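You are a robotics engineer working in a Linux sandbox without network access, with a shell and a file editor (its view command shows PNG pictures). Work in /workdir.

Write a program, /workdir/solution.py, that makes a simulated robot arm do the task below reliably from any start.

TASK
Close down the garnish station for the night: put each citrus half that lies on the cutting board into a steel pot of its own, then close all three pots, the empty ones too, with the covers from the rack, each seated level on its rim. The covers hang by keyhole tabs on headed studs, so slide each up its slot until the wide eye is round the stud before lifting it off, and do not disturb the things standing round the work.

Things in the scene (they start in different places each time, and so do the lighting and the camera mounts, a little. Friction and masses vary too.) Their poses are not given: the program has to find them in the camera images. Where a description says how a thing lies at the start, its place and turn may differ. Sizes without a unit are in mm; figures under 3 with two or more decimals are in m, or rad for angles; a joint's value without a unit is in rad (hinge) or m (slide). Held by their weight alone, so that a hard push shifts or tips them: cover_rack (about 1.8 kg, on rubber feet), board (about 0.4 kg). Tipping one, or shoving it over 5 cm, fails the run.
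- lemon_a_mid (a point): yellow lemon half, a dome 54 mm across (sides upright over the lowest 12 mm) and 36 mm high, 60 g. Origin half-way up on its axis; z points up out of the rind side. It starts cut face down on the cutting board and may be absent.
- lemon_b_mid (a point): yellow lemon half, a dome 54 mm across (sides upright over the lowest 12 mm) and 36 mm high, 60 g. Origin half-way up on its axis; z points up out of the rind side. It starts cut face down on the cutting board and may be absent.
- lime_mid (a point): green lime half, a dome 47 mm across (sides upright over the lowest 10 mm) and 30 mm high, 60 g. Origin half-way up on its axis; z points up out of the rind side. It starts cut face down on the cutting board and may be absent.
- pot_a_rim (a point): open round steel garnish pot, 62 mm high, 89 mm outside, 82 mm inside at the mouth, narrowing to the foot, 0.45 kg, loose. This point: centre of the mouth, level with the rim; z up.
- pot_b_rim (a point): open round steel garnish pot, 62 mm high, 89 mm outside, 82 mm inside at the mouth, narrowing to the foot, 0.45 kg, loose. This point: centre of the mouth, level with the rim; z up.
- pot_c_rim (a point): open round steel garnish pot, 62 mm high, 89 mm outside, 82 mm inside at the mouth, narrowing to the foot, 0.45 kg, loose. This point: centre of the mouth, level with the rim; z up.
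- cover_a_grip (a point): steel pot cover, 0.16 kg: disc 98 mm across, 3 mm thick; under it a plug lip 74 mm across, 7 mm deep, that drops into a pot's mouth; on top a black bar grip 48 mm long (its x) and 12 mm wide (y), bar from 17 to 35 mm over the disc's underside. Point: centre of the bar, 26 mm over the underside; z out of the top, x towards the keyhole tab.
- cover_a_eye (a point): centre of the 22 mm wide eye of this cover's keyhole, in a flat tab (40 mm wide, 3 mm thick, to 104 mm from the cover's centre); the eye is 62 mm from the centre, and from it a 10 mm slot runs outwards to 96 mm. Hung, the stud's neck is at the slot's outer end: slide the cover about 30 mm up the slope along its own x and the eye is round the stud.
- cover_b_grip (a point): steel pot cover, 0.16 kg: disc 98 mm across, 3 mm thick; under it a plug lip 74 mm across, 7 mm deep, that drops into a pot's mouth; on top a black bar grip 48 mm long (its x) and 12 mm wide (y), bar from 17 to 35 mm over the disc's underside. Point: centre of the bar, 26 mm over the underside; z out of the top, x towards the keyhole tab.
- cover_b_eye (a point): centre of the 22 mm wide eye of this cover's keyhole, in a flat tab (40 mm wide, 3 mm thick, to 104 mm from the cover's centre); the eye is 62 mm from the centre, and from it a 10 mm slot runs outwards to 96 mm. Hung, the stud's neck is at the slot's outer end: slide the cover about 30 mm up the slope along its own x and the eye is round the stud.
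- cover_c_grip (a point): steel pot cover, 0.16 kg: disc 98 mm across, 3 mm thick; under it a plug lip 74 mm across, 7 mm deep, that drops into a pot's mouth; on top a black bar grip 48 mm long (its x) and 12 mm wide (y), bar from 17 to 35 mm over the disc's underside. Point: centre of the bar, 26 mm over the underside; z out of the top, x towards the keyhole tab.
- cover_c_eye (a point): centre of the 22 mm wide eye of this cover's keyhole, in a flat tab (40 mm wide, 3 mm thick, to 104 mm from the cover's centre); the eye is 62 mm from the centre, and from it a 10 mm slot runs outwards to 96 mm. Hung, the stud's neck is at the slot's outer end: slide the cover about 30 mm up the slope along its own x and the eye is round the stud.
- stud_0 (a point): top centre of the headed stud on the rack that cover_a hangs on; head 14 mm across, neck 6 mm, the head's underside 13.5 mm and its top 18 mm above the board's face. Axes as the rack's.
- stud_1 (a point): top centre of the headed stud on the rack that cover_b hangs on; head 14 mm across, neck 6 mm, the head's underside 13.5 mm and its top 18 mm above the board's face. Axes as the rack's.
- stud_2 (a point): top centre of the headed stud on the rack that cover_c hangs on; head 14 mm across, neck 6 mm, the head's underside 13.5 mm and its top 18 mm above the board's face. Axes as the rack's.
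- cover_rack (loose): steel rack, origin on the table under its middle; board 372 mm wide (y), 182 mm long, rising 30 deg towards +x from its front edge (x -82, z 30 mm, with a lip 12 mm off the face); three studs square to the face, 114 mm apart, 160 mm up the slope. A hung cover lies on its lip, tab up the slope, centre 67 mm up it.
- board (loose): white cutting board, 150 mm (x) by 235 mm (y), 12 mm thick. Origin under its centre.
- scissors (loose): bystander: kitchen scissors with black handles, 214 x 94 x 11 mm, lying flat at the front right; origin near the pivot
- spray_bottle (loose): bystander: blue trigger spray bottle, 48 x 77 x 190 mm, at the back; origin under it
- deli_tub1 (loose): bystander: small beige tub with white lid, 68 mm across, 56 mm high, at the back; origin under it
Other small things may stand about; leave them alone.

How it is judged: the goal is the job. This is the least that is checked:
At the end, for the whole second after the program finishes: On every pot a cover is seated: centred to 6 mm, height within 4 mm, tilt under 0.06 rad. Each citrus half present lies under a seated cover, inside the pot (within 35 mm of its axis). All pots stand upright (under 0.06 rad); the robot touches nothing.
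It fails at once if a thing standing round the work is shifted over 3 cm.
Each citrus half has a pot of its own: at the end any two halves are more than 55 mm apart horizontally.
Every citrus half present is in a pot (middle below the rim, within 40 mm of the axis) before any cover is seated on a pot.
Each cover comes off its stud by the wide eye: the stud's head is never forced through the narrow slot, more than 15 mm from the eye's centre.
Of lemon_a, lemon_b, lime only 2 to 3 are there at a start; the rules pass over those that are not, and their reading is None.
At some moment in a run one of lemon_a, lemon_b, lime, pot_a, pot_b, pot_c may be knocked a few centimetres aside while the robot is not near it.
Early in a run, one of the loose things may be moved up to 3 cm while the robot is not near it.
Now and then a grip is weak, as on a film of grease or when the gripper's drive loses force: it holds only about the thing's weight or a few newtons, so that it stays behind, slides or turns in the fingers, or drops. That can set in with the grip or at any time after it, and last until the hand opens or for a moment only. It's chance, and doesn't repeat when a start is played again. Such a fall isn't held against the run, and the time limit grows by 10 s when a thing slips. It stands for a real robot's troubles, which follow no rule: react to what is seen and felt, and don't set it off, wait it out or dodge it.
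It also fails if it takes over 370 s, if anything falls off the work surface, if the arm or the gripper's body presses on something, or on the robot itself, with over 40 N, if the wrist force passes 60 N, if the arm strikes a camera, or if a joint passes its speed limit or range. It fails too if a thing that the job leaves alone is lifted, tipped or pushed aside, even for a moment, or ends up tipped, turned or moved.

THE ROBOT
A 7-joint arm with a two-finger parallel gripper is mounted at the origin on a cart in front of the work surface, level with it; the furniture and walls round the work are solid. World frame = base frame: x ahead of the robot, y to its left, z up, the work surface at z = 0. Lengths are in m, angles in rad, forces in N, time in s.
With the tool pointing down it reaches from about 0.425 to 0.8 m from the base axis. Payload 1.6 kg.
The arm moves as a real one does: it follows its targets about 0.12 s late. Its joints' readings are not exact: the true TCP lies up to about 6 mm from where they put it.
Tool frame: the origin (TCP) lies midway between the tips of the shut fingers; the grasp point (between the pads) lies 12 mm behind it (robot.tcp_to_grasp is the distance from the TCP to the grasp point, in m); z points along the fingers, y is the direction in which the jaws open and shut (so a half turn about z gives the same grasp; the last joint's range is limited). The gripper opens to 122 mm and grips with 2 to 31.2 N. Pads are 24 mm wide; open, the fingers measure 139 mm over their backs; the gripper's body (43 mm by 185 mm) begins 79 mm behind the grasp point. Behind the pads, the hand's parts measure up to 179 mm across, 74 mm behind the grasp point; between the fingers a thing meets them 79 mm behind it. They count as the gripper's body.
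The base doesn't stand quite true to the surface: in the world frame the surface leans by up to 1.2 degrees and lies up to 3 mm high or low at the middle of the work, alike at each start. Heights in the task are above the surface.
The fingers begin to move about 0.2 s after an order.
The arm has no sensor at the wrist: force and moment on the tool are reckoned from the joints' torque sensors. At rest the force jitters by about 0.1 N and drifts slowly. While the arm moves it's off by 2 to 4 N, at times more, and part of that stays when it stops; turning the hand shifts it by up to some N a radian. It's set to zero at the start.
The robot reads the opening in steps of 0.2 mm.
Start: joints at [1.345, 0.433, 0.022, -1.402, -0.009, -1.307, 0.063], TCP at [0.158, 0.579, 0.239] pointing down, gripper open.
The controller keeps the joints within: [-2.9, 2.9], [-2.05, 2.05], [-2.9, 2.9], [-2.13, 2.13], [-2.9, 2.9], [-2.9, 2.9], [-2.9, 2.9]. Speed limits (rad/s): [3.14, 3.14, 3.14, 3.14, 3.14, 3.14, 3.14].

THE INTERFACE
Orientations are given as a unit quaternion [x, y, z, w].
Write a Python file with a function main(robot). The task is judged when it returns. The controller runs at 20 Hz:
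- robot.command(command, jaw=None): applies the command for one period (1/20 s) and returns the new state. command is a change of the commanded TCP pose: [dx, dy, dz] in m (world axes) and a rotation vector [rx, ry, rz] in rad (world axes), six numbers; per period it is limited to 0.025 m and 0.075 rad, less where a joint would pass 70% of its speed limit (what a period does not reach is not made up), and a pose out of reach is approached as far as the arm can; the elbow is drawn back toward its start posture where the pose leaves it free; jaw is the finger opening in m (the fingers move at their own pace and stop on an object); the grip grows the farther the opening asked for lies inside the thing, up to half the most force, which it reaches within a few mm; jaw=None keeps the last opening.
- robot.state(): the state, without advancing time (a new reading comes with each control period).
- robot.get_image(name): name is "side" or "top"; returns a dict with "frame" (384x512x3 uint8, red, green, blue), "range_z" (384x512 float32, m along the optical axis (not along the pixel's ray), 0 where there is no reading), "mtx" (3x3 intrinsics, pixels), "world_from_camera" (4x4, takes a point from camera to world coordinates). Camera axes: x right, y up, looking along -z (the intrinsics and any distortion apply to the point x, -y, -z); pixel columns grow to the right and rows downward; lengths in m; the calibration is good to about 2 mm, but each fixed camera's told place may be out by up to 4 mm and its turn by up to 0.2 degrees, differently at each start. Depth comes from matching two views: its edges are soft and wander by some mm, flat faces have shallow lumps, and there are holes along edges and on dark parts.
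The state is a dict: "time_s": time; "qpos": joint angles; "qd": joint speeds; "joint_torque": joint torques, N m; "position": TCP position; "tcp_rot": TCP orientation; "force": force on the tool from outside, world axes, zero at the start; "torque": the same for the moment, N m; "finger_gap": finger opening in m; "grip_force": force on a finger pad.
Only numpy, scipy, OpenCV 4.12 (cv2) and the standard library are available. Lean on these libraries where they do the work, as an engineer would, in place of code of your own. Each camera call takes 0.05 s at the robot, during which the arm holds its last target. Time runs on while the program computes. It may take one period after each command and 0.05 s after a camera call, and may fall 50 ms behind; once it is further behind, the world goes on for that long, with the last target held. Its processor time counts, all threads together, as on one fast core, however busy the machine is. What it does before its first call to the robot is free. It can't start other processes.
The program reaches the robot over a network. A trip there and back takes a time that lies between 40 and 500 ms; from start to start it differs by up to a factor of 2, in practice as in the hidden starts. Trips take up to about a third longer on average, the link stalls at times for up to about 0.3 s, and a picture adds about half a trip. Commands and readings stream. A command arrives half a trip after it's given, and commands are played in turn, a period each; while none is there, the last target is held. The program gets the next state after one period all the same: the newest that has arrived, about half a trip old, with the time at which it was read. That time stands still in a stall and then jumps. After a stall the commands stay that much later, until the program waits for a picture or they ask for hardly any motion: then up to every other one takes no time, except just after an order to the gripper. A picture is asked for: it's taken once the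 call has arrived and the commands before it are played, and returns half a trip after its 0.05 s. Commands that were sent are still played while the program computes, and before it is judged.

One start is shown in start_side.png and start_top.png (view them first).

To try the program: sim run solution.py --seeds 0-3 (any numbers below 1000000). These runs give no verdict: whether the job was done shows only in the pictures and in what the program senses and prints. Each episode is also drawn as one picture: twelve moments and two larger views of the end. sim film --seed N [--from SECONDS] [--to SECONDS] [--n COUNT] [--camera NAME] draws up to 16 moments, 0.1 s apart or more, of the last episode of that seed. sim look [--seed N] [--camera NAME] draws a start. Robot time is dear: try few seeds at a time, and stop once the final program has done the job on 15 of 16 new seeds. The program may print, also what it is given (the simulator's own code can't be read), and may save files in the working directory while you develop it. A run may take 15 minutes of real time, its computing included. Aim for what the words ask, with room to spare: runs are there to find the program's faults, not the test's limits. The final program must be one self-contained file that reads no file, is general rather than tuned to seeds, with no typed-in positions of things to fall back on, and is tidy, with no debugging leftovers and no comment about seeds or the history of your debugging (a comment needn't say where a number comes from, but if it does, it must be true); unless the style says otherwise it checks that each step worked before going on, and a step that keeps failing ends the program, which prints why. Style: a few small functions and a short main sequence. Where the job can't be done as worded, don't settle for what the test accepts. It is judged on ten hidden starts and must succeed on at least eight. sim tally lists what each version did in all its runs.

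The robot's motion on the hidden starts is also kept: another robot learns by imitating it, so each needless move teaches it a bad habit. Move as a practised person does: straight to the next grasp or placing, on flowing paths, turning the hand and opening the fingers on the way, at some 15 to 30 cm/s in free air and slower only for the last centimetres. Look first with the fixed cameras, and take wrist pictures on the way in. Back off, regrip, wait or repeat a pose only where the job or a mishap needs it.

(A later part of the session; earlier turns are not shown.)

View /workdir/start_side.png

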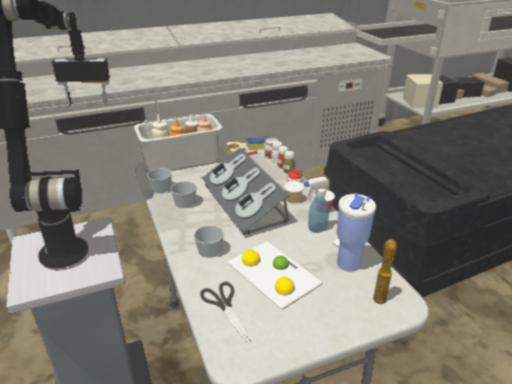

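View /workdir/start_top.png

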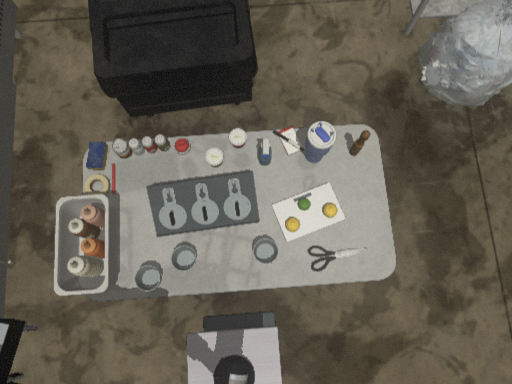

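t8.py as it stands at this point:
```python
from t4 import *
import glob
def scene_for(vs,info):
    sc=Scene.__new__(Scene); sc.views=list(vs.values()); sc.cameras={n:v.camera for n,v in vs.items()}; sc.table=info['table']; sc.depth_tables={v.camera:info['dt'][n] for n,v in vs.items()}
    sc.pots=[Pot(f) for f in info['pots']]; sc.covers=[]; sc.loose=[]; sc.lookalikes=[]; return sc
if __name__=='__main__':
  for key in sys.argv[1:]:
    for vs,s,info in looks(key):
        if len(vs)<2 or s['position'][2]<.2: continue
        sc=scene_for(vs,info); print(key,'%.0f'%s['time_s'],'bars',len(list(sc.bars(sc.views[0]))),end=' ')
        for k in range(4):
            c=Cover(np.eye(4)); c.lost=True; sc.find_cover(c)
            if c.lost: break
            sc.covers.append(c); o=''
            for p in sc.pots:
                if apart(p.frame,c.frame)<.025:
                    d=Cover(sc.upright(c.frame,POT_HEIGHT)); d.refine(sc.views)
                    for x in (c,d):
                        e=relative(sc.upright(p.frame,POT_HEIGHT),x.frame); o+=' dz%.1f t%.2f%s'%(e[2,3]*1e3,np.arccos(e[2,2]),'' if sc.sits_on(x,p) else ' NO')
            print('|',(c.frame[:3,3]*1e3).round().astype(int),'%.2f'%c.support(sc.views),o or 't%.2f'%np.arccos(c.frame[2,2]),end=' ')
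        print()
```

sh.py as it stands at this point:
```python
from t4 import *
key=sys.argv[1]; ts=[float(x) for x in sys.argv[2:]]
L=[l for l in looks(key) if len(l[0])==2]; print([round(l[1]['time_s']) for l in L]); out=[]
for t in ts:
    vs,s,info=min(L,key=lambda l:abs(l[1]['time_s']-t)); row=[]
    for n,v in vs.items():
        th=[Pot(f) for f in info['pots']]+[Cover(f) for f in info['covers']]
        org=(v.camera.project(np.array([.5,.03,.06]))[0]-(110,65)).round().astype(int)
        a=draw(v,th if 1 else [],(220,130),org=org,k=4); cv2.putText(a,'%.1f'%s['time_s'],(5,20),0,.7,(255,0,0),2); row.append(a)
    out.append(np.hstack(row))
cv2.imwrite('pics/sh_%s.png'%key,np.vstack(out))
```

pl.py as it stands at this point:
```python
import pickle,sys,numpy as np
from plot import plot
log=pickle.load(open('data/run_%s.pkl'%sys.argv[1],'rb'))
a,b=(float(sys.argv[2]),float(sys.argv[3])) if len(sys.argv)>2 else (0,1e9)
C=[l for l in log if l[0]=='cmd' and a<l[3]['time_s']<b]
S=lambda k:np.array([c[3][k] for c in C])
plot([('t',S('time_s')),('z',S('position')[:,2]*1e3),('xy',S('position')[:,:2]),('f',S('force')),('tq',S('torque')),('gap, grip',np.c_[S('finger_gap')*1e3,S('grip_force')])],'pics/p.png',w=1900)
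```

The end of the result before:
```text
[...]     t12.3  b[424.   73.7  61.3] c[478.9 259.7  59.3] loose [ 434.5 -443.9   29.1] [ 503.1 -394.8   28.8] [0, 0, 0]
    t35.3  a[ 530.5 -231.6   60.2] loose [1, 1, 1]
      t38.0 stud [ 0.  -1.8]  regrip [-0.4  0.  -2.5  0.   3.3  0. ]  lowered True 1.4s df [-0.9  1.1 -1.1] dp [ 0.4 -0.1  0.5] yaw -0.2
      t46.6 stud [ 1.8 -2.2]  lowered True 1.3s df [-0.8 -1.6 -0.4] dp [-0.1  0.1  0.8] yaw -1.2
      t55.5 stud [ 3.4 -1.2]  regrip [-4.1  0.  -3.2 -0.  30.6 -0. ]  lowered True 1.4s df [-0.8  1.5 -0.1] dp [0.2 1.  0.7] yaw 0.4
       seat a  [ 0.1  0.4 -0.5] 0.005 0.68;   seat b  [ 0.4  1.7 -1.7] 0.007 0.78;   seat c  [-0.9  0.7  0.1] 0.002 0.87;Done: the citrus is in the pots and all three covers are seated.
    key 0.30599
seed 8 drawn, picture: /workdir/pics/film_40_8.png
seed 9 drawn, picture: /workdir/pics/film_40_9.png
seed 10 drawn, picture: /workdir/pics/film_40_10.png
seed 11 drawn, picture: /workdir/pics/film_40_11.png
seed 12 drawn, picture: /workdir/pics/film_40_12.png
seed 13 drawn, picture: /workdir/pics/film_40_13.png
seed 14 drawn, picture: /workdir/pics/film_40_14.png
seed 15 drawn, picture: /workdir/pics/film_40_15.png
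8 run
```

```bash
cd /workdir; cat > t9.py <<'E'
from t8 import *
out=[]
for key in sys.argv[1:]:
    for vs,s,info in looks(key):
        if list(vs)==['top']:
            rack=Rack(info['rack']); h=hand(s)
            t=Thing(cover_shape,h@np.linalg.inv(GRIP),[.01,.003,.0005,FIXED,FIXED,.02]); f0=t.frame
            t.search(list(vs.values()),moves(span(.036,.002))); a=coordinates(relative(f0,t.frame))*1e3; t.refine(list(vs.values()))
            st=rack.stud_through(t.frame)
            print(key,'%.0f %.0f'%(s['time_s'],a[0]),coordinates(relative(f0,t.frame))*1e3,None if st is None else (st-(EYE,0))*1e3,(rack.stud_through(f0)-(EYE,0))*1e3,'%.2f'%t.support(vs.values()),'servo',coordinates(relative(info['target'],h))*1e3)
            v=vs['top']; org=(v.camera.project(place(f0,np.array([.045,0,0])))[0]-(18,22)).round().astype(int)
            im=draw(v,[t],(36,44),org=org,k=8)
            for sl in range(3):
                p=v.camera.project((rack.frame@on_rack(sl,STUD_UP)@pose(z=.010))[:3,3])[0]; cv2.circle(im,tuple(((p-org+.5)*8).round().astype(int)),2,(255,0,0),-1)
            out.append(im)
out+=[out[0]*0]*6
cv2.imwrite('pics/p.png',np.vstack([np.hstack(out[i:i+6]) for i in range(0,len(out)-6,6)]))
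E
python3 t9.py 0.30039 0.30561 0.32752 0.30599 0.30364; python3 sh.py 0.30364 18 39 43 76;  python3 sh.py 0.30039 39 53
```

View /workdir/pics/p.png

View /workdir/pics/sh_0.30364.png

View /workdir/pics/sh_0.30039.png

```text
0.30039 26 2 [-0.6  1.4  0.  -0.  -0.  -3.4] [ 0.7 -2.6] [ 0.1 -1.4] 0.76 servo [-0.2  0.8 -0.2  0.1  0.7  1.2]
0.30039 36 -0 [-2.7  1.3  0.  -0.  -0.   0.1] [ 3.3 -0.9] [0.6 0.4] 0.78 servo [-0.5 -0.5  0.  -0.   0.4 -1.5]
0.30039 50 0 [-0.4  0.9  0.   0.  -0.  -1.9] [ 0.6 -0.2] [0.3 0.7] 0.77 servo [-0.1 -0.8 -0.1 -0.6  0.4 -0.7]
0.30561 27 2 [-0.1  1.7  0.  -0.  -0.   0.7] [ 0.6 -3.3] [ 0.4 -1.6] 0.85 servo [-0.3  0.8 -0.3  0.9  0.7  1.5]
0.30561 36 2 [ 0.4  1.1  0.   0.   0.  -3. ] [ 0.1 -2.3] [ 0.5 -1.4] 0.77 servo [-0.2  0.5 -0.1  0.2  0.4  0.8]
0.30561 46 2 [-1.6  0.6  0.   0.   0.  -3.4] [1.6 0.2] [-0.   0.6] 0.84 servo [ 0.2 -0.6  0.   1.3  0.4 -2. ]
0.32752 35 0 [-0.6  1.5  0.  -0.  -0.  -0.6] [ 1.1 -2.6] [ 0.5 -1.2] 0.86 servo [-0.5  0.3 -0.5  0.1  0.9  1.6]
0.32752 44 -0 [-1.4  0.9  0.  -0.  -0.  -2.7] [ 1.9 -1.8] [ 0.5 -1. ] 0.88 servo [-0.3  0.5 -0.1  0.7  0.6  0.5]
0.32752 53 0 [ 0.7  0.4  0.   0.  -0.  -3.4] [-0.1  0.3] [0.6 0.5] 0.85 servo [-0.5 -0.6 -0.6 -0.3  1.  -0.5]
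0.30599 38 -0 [ 0.2  1.4  0.   0.   0.  -0.8] [-0.  -1.8] [ 0.2 -0.5] 0.78 servo [-0.3  0.2 -0.1  0.1  0.5  0.3]
0.30599 47 -4 [-0.7  1.7  0.  -0.   0.   0.7] [ 2.1 -2.4] [ 1.4 -0.6] 0.75 servo [-1.2  0.  -1.3 -1.2  2.4  1. ]
0.30599 56 -2 [-1.8  1.1  0.  -0.  -0.   1. ] [ 3.5 -1.5] [ 1.7 -0.4] 0.79 servo [-1.4  0.1 -1.4 -1.8  2.4  1.6]
0.30364 40 4 [-0.7  3.7  0.  -0.  -0.   2.3] [ 0.2 -7.6] [-0.5 -3.8] 0.75 servo [ 0.3  3.  -0.3  2.4  0.2  3.1]
0.30364 51 4 [ 0.3  1.3  0.   0.   0.  -0.1] [ 0.2 -2.7] [ 0.5 -1.4] 0.76 servo [-0.4  0.8 -0.3  0.7  1.   0.7]
0.30364 60 4 [-0.4  1.   0.   0.   0.   1.6] [ 0.7 -3.1] [ 0.3 -2. ] 0.80 servo [-0.2  1.3 -0.1  1.2  0.4  1.6]
0.30364 68 4 [-1.1 -0.1  0.   0.   0.  -1.9] [1.5 0.1] [ 0.4 -0.1] 0.91 servo [-0.3  0.2 -0.1  0.2  0.4  0.3]
[6, 13, 37, 43, 48, 54, 62, 71, 76]
[6, 11, 24, 30, 39, 42, 45, 53, 56, 58, 63]
```

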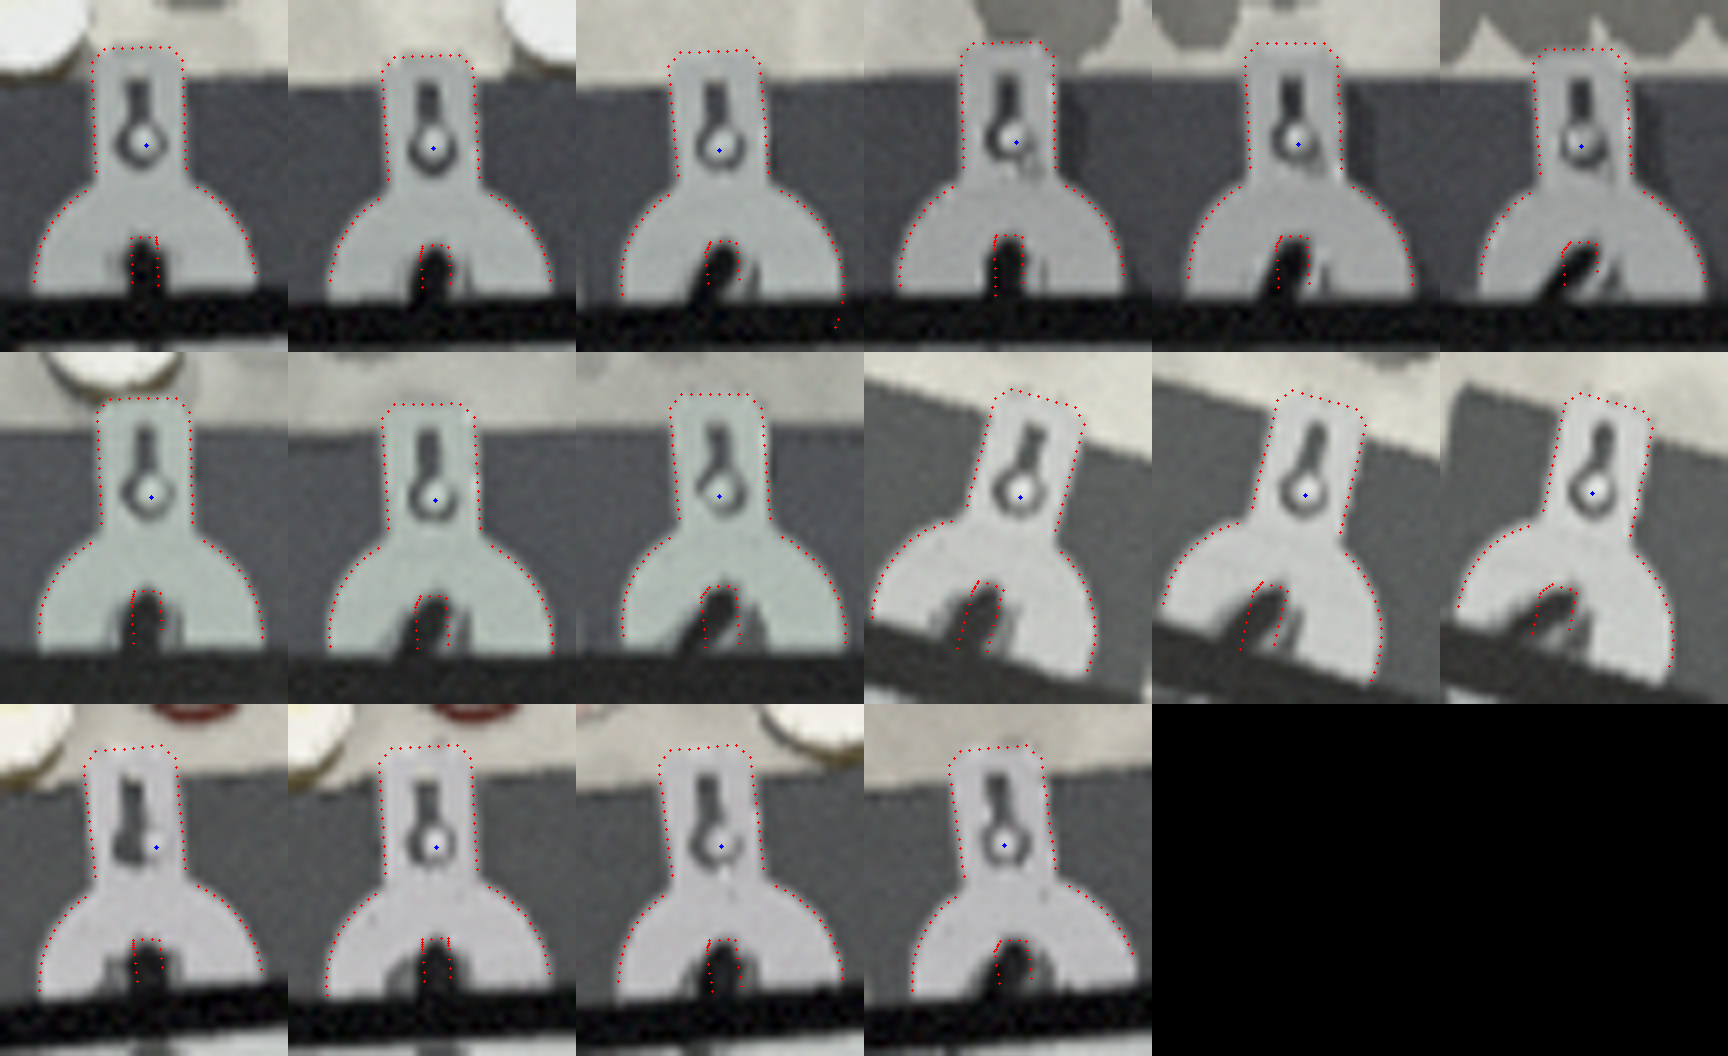

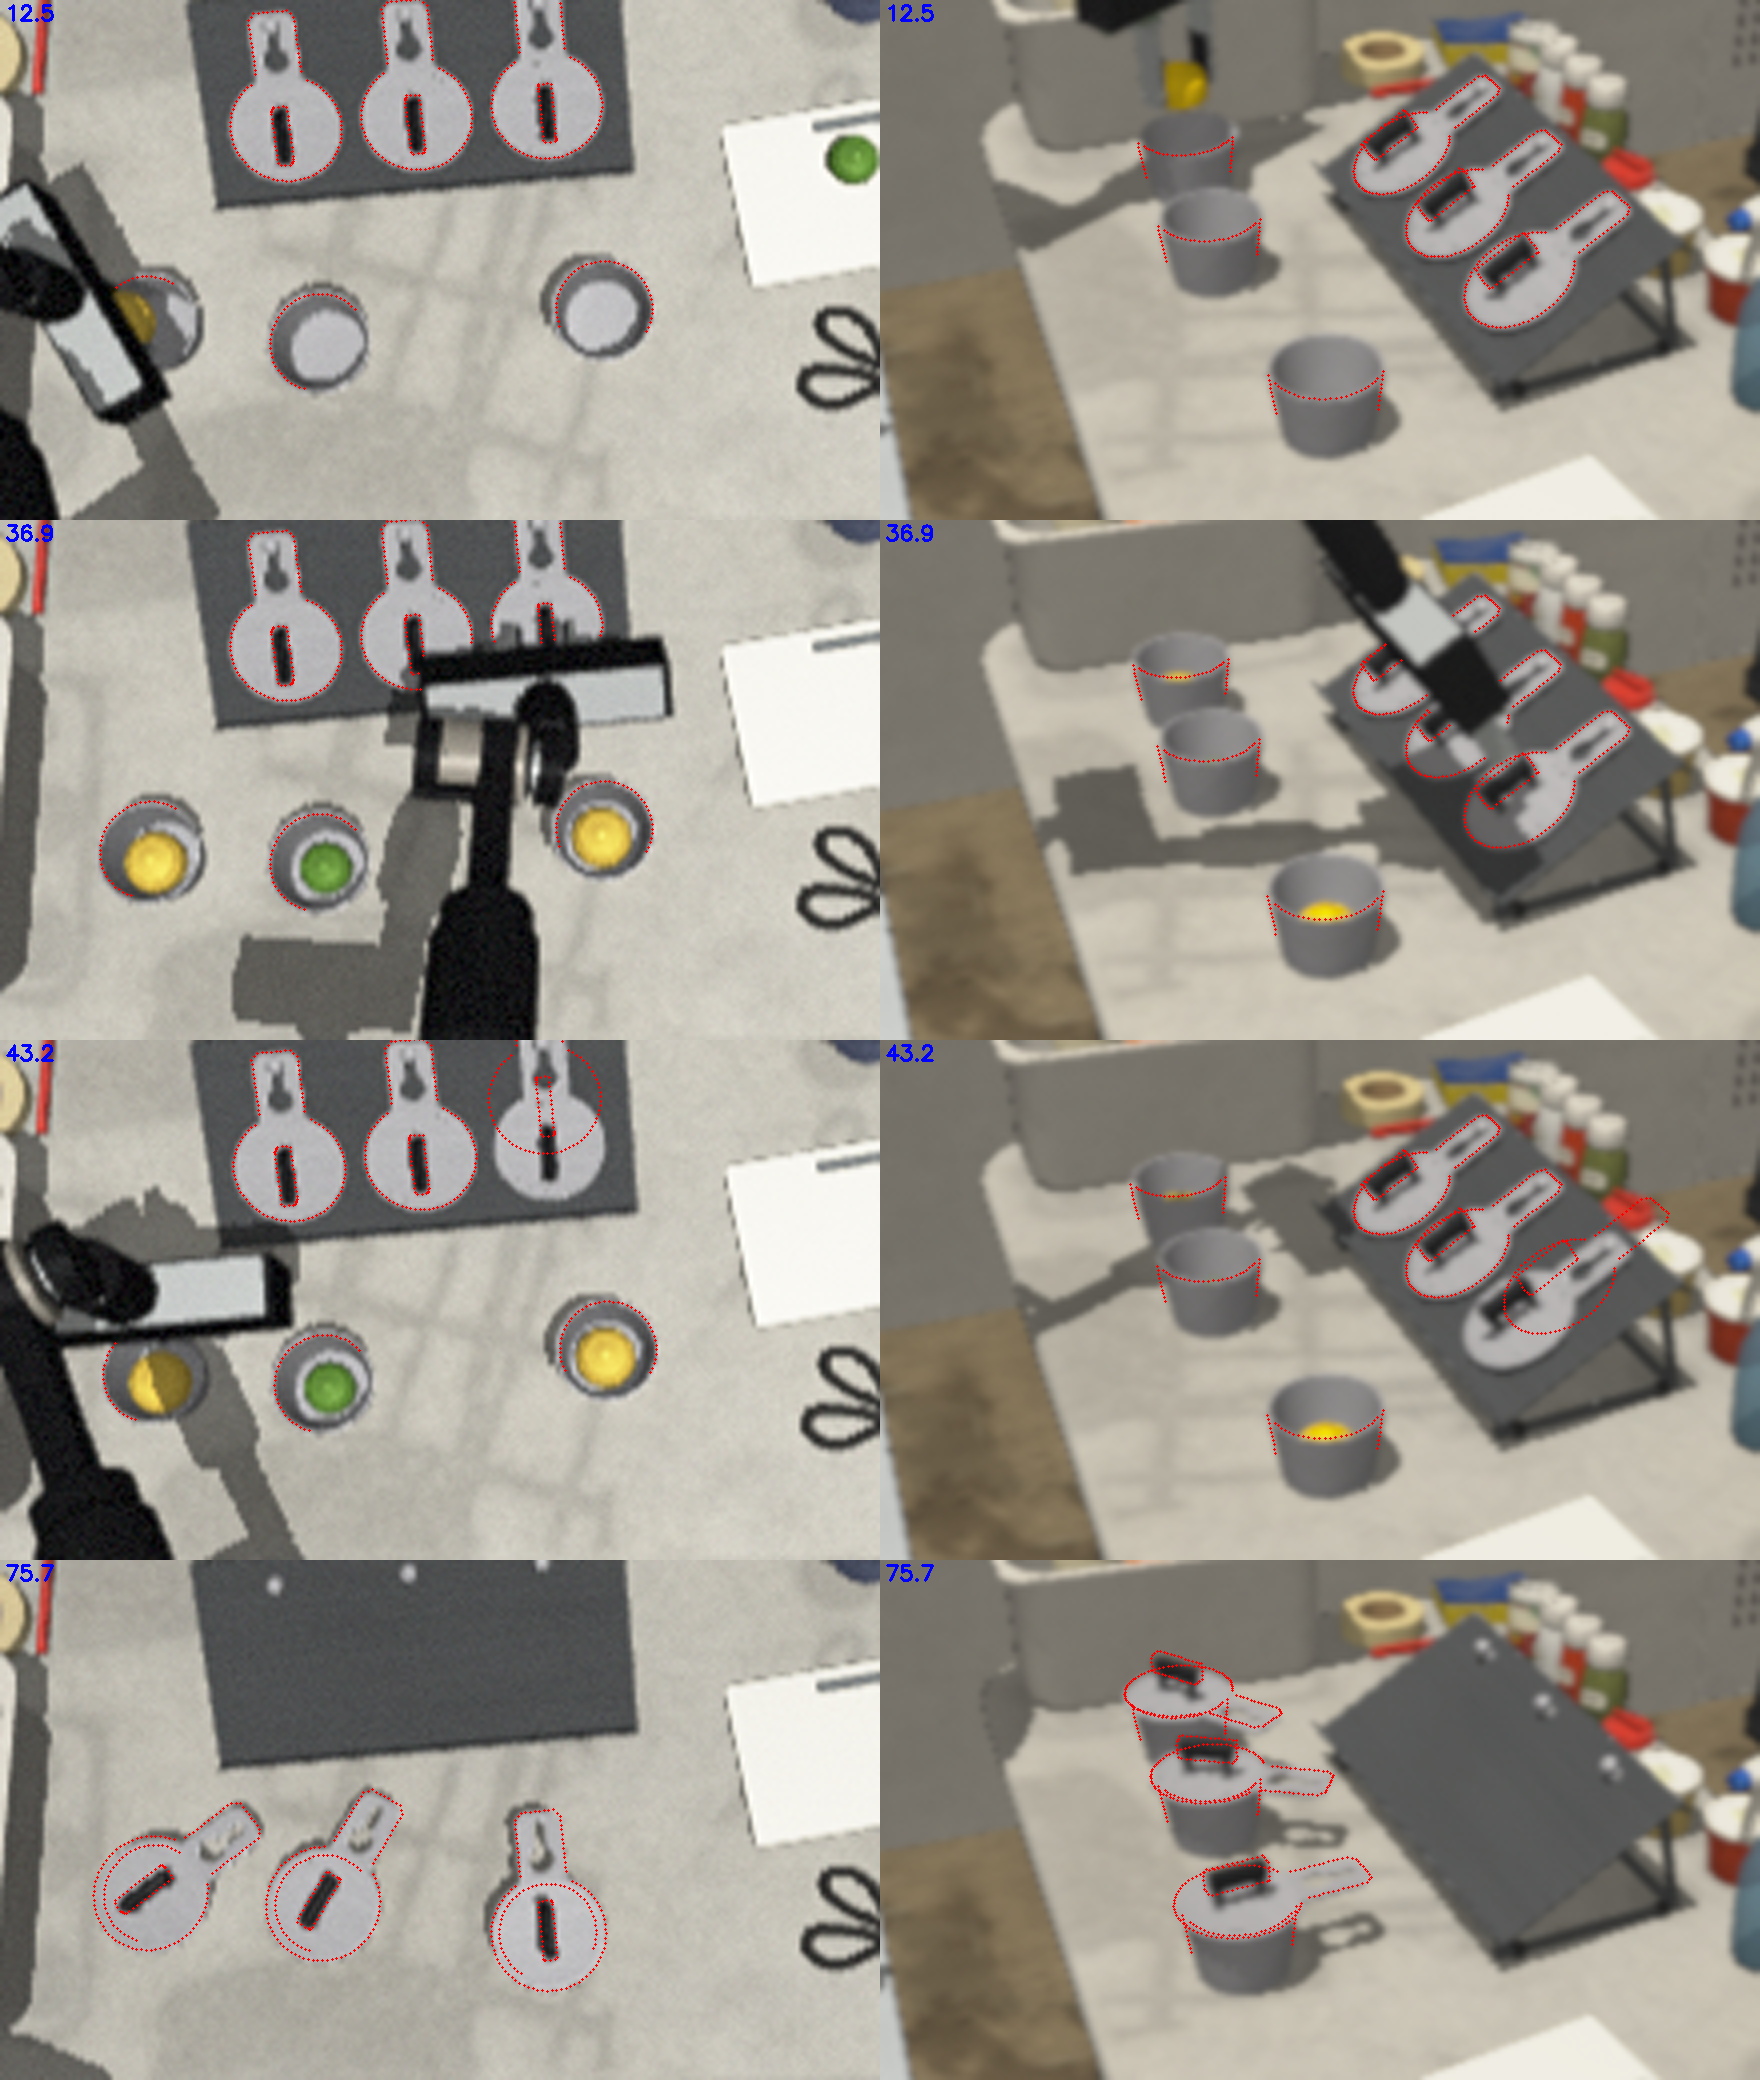

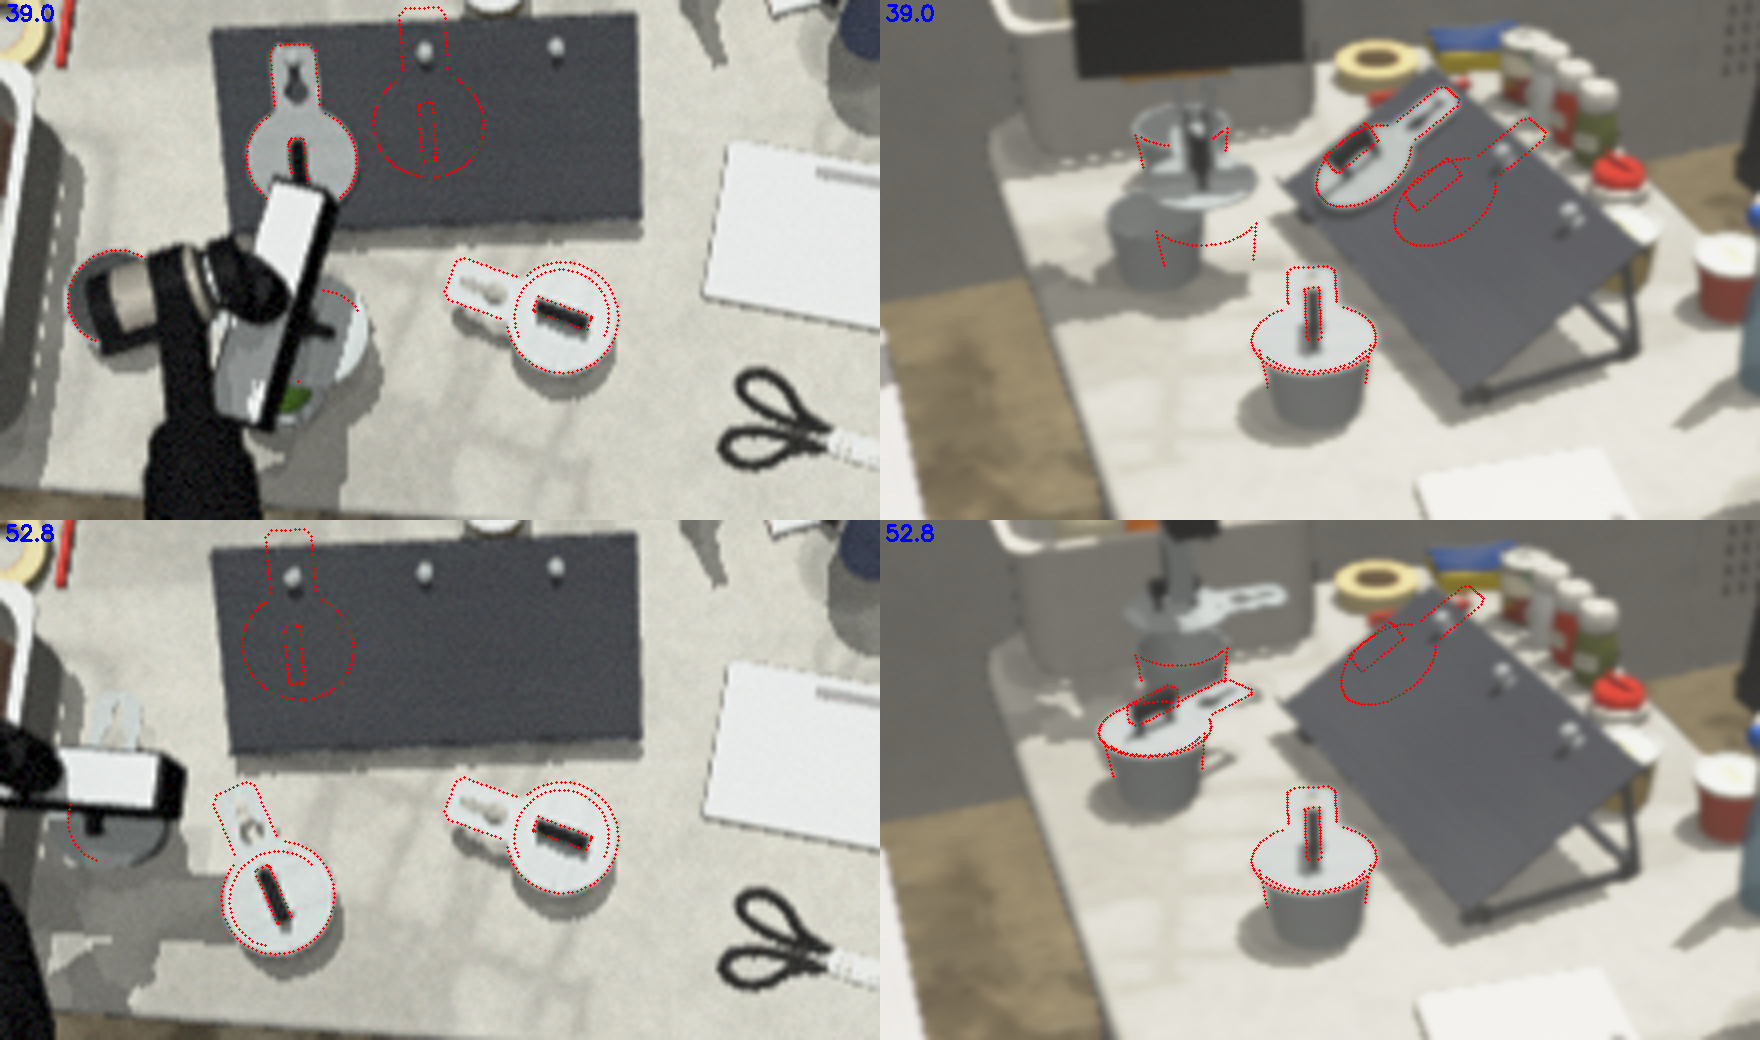

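```bash
cd /workdir; cat > pl3.py <<'E'
import pickle,sys,numpy as np
np.set_printoptions(precision=1,suppress=True,linewidth=190)
log=pickle.load(open('data/run_%s.pkl'%sys.argv[1],'rb'))
a,b=float(sys.argv[2]),float(sys.argv[3]); st=int(sys.argv[4]) if len(sys.argv)>4 else 1
for i,l in enumerate([l for l in log if l[0] in('cmd','img')]):
    s=l[3]
    if a<s['time_s']<b:
        if l[0]=='img': print('IMG',l[1],'%.2f'%s['time_s'],s['position']*1e3,(s['qpos']*1e3).round().astype(int))
        elif l[4] is not None and i%st==0: print('%.2f'%s['time_s'],l[4][:3,3]*1e3+l[1][:3]*1e3,s['position']*1e3,(s['qpos']*1e3).round().astype(int),s['force'],'%.1f'%(s['finger_gap']*1e3))
E
python3 pl3.py 0.30364 35 40.5 2; echo;  python3 pl3.py 0.30561 47 51 2
```

```text
35.02 [513.  -93.3 132.6] [ 458.7 -111.1   68.6] [ -129   397   -44 -1953    15  -806   608] [ 0.2  1.4 -1.2] 54.9
35.12 [529.3 -88.2 134.1] [ 466.4 -112.7   88.6] [ -126   365   -43 -1938     3  -824   583] [-1.8  0.7 -0.2] 41.4
35.23 [545.6 -83.1 134.1] [ 481.2 -106.3  110. ] [ -117   330   -28 -1923   -11  -826   535] [-1.5  1.5 -0. ] 36.5
35.33 [561.9 -78.1 133.2] [497.  -99.4 124.9] [ -110   306   -12 -1916   -24  -804   474] [ 0.4  0.3 -0.9] 36.1
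35.43 [578.2 -73.  130. ] [514.2 -91.9 132.6] [ -106   294     5 -1916   -32  -760   403] [-1.2 -0.1  0.1] 36.1
35.53 [593.6 -68.1 125.1] [532.2 -87.  136.7] [ -108   290    21 -1919   -38  -702   329] [-1.6  0.9 -0.2] 35.9
35.63 [605.1 -64.6 121.5] [548.  -80.6 136.9] [ -115   290    41 -1930   -38  -638   246] [ 0.5  0.4 -2. ] 35.9
35.73 [610.4 -62.9 120.5] [564.6 -75.5 138.1] [ -130   290    65 -1941   -31  -567   153] [ 0.5  0.5 -1.6] 35.9
35.83 [611.6 -62.5 120.7] [580.  -70.5 137.5] [ -152   295    94 -1953   -18  -497    59] [-1.6  1.  -0.1] 35.9
35.93 [611.6 -62.5 120.7] [595.7 -65.2 132.9] [ -187   307   135 -1968     4  -419   -55] [-1.2  2.2 -0.9] 35.9
IMG top 36.41 [612.3 -62.8 123.9] [ -243   329   190 -1983    54  -330  -215]
IMG side 36.87 [611.4 -62.6 120.8] [ -243   334   190 -1985    55  -328  -215]
37.12 [612.  -62.5 119.5] [611.4 -62.5 120.7] [ -243   334   190 -1985    55  -328  -215] [ 0.6  2.2 -1.5] 35.9
37.22 [614.4 -62.4 114.9] [611.4 -62.6 120.7] [ -243   334   190 -1985    55  -328  -215] [ 0.5  2.1 -1.5] 35.9
37.33 [619.2 -62.  106.1] [611.4 -62.5 120.7] [ -243   334   190 -1985    55  -328  -215] [ 0.3  1.9 -1.5] 35.9
37.42 [624.8 -61.6  95.8] [611.5 -62.4 120.6] [ -243   334   190 -1985    57  -328  -215] [ 0.4  1.9 -1.4] 35.9
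37.52 [629.3 -61.2  87.5] [611.6 -62.7 118.3] [ -241   338   186 -1985    61  -325  -219] [-0.2  1.8 -0.8] 35.9
37.62 [632.4 -61.   82. ] [612.6 -63.1 112.3] [ -234   350   178 -1985    63  -315  -222] [-0.9  1.4 -1.7] 35.9
37.72 [634.2 -60.8  78.8] [616.2 -62.9 104.1] [ -225   370   170 -1981    65  -300  -224] [-0.6  2.1 -0.8] 35.9
37.83 [635.  -60.7  77.3] [623.  -61.9  94.4] [ -215   396   162 -1973    66  -281  -225] [ 0.4  1.2 -1.2] 35.9
37.92 [635.2 -60.7  77. ] [628.  -61.1  86.6] [ -206   416   156 -1966    68  -266  -228] [ 0.9  1.2 -0.9] 35.9
38.02 [635.2 -60.7  77. ] [631.3 -60.7  81.8] [ -201   429   151 -1961    71  -257  -230] [ 1.3  1.7 -1.2] 35.9
38.12 [635.2 -60.7  77. ] [633.7 -60.4  78.6] [ -196   438   146 -1957    75  -251  -234] [ 1.5  2.  -1.4] 35.9
38.23 [635.2 -60.7  77. ] [634.7 -60.4  77.4] [ -192   441   142 -1955    79  -249  -238] [ 1.3  2.3 -1.6] 35.9
38.33 [635.3 -60.7  77.1] [635.1 -60.4  77.2] [ -190   443   140 -1954    83  -248  -242] [ 1.5  2.1 -1.4] 35.9
38.42 [636.7 -60.6  77.9] [635.3 -60.5  77.3] [ -188   443   137 -1953    87  -248  -246] [ 1.5  2.1 -1.2] 35.3
38.52 [640.2 -60.3  80.1] [635.4 -60.5  77.3] [ -186   443   135 -1953    91  -248  -250] [ 1.4  2.1 -1.1] 20.9
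38.62 [645.6 -59.8  83.3] [635.3 -61.3  77.3] [ -186   443   132 -1952    95  -248  -244] [ 0.9  2.1 -0. ] 11.8
38.73 [651.6 -59.3  86.9] [635.4 -61.4  77.3] [ -184   444   129 -1951    99  -250  -250] [ 0.5  2.  -0.2] 11.8
38.82 [656.9 -58.8  90. ] [635.6 -61.6  77.5] [ -181   445   126 -1947   102  -256  -255] [-1.4  1.7  0.1] 11.8
38.92 [660.3 -58.5  92.1] [639.2 -62.1  79.5] [ -175   448   119 -1935   103  -265  -256] [-0.9  1.7 -1.4] 11.8
39.02 [661.5 -58.4  92.9] [645.2 -61.1  82.8] [ -169   452   114 -1917   103  -277  -256] [-0.4 -0.5 -2.9] 11.8
39.12 [661.7 -58.4  92.9] [651.3 -59.7  86.2] [ -162   456   110 -1898   103  -291  -251] [-0.1 -0.2 -3.5] 11.8
IMG top 39.65 [661.8 -55.3  92.8] [ -142   463    96 -1864   108  -317  -253]
39.99 [661.7 -58.4  92.9] [661.8 -56.7  92.9] [ -144   463    95 -1864   109  -317  -253] [ 1.6  0.7 -2.4] 11.8
40.08 [661.7 -58.4  92.9] [661.8 -57.2  92.9] [ -145   463    95 -1864   109  -317  -253] [ 1.5  0.7 -2.2] 11.8
40.19 [661.7 -58.4  92.9] [661.7 -57.8  92.9] [ -145   463    95 -1864   109  -317  -253] [ 1.6  0.6 -2.3] 11.8
40.29 [661.7 -58.4  94.4] [661.7 -58.3  93. ] [ -145   463    94 -1864   110  -317  -254] [ 1.4  1.  -2.1] 11.8
40.38 [661.7 -58.4 100.4] [662.  -59.2  93.4] [ -145   463    93 -1863   111  -316  -256] [ 1.4  0.9 -0.8] 13.3
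40.49 [661.7 -58.4 112.1] [663.2 -60.2  94.6] [ -145   462    91 -1861   114  -316  -258] [ 2.   1.2 -0.5] 29.7

47.06 [557.4 217.7 145.3] [582.7 210.3 143. ] [  395   365    53 -1834  -173  -592   138] [-2.4 -0.7 -0.8] 11.8
47.16 [550.1 218.8 145.3] [575.5 211.5 144.2] [  353   358   100 -1824  -146  -639     9] [-1.9 -0.6 -0.4] 11.8
47.25 [542.9 220.  145.3] [568.8 212.6 144.4] [  321   356   135 -1814  -127  -682  -103] [-1.9 -1.6 -1. ] 11.8
47.36 [535.6 221.2 144.1] [561.  213.9 144.5] [  292   356   170 -1802  -109  -732  -228] [-2.9 -1.3 -0.1] 11.8
47.46 [528.4 222.3 139.7] [554.  215.1 145.7] [  272   356   197 -1790   -98  -778  -337] [-2.6 -1.1 -1.1] 11.8
47.55 [521.1 223.5 131.3] [547.6 216.3 147.5] [  258   356   217 -1779   -93  -820  -432] [-1.4 -1.4 -1.2] 11.8
47.66 [514.  224.6 121.3] [540.3 217.7 149.6] [  247   357   238 -1766   -91  -867  -538] [-0.4 -0.3 -1.6] 11.8
47.74 [507.9 225.6 113.4] [534.5 218.9 148.5] [  243   361   252 -1758   -91  -898  -617] [-0.1  0.1 -1.1] 11.8
47.86 [504.3 226.2 109.6] [526.6 219.5 142.2] [  240   374   266 -1754   -98  -931  -721] [ 0.7  0.1 -1. ] 11.8
47.95 [503.1 226.4 108.7] [520.9 219.3 134.3] [  240   388   275 -1754  -108  -949  -799] [ 0.3  0.1 -1.6] 11.8
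48.06 [503.  226.4 108.7] [516.1 218.9 125.5] [  243   404   283 -1754  -122  -965  -883] [ 0.2 -1.  -1.7] 11.8
IMG top 48.52 [503.7 225.3 110.8] [  274   431   276 -1754  -129  -987  -999]
IMG side 48.96 [503.3 224.1 108.6] [  274   435   273 -1754  -129  -988 -1000]
49.54 [503.1 224.9 108.2] [502.9 225.2 108.5] [  274   435   275 -1753  -128  -988 -1000] [ 0.4  0.5 -0.1] 11.8
49.65 [503.1 225.1 105.3] [502.9 225.3 108.5] [  274   435   275 -1754  -128  -988 -1000] [ 0.4  0.6 -0.4] 11.8
49.74 [503.1 225.7  98.4] [502.9 225.3 108.5] [  274   435   276 -1754  -128  -988 -1000] [ 0.2  0.4 -0.1] 11.8
49.84 [503.2 226.3  90.4] [502.8 225.4 108.5] [  275   435   275 -1753  -128  -988 -1001] [0.5 0.  0. ] 11.8
49.94 [503.2 226.6  84.6] [502.1 226.4 107.3] [  280   437   270 -1754  -125  -986 -1003] [-0.2  0.4  0.3] 11.8
50.05 [503.2 226.6  80.9] [503.5 228.2 103.6] [  291   443   258 -1753  -122  -975 -1006] [ 0.4  0.8 -0. ] 11.8
50.14 [503.2 226.6  78. ] [505.7 229.4  98. ] [  299   453   248 -1755  -120  -958 -1009] [0.8 0.2 0.4] 11.8
50.25 [503.2 226.6  76.2] [505.8 229.6  89.7] [  308   464   235 -1761  -118  -939 -1011] [ 0.8 -0.8 -0.5] 11.8
50.35 [503.2 226.6  75.6] [503.4 228.3  84.1] [  316   471   225 -1766  -115  -933 -1014] [ 0.8 -0.2 -0.7] 11.8
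50.44 [503.2 226.6  75.6] [502.8 228.1  80.6] [  323   476   217 -1769  -113  -927 -1017] [ 0.7 -0.4 -1.2] 11.8
50.55 [503.2 226.6  75.6] [502.8 229.   77.8] [  330   480   209 -1770  -109  -919 -1021] [ 1.3 -0.2 -1.2] 11.8
50.65 [503.2 226.6  75.6] [502.5 229.4  76.4] [  336   482   201 -1770  -104  -916 -1024] [ 0.9  0.2 -1.7] 11.8
50.74 [503.2 226.6  75.6] [502.6 227.9  75.8] [  341   483   192 -1770  -101  -914 -1028] [ 1.  -0.7 -1.4] 11.8
50.84 [503.2 226.6  75.6] [502.4 227.3  75.4] [  347   484   183 -1770   -97  -913 -1032] [ 0.4 -0.6 -1. ] 11.8
50.94 [503.2 226.6  75.6] [502.4 227.3  74.9] [  352   485   176 -1770   -93  -910 -1035] [ 0.6 -0.5 -1.2] 11.8
```

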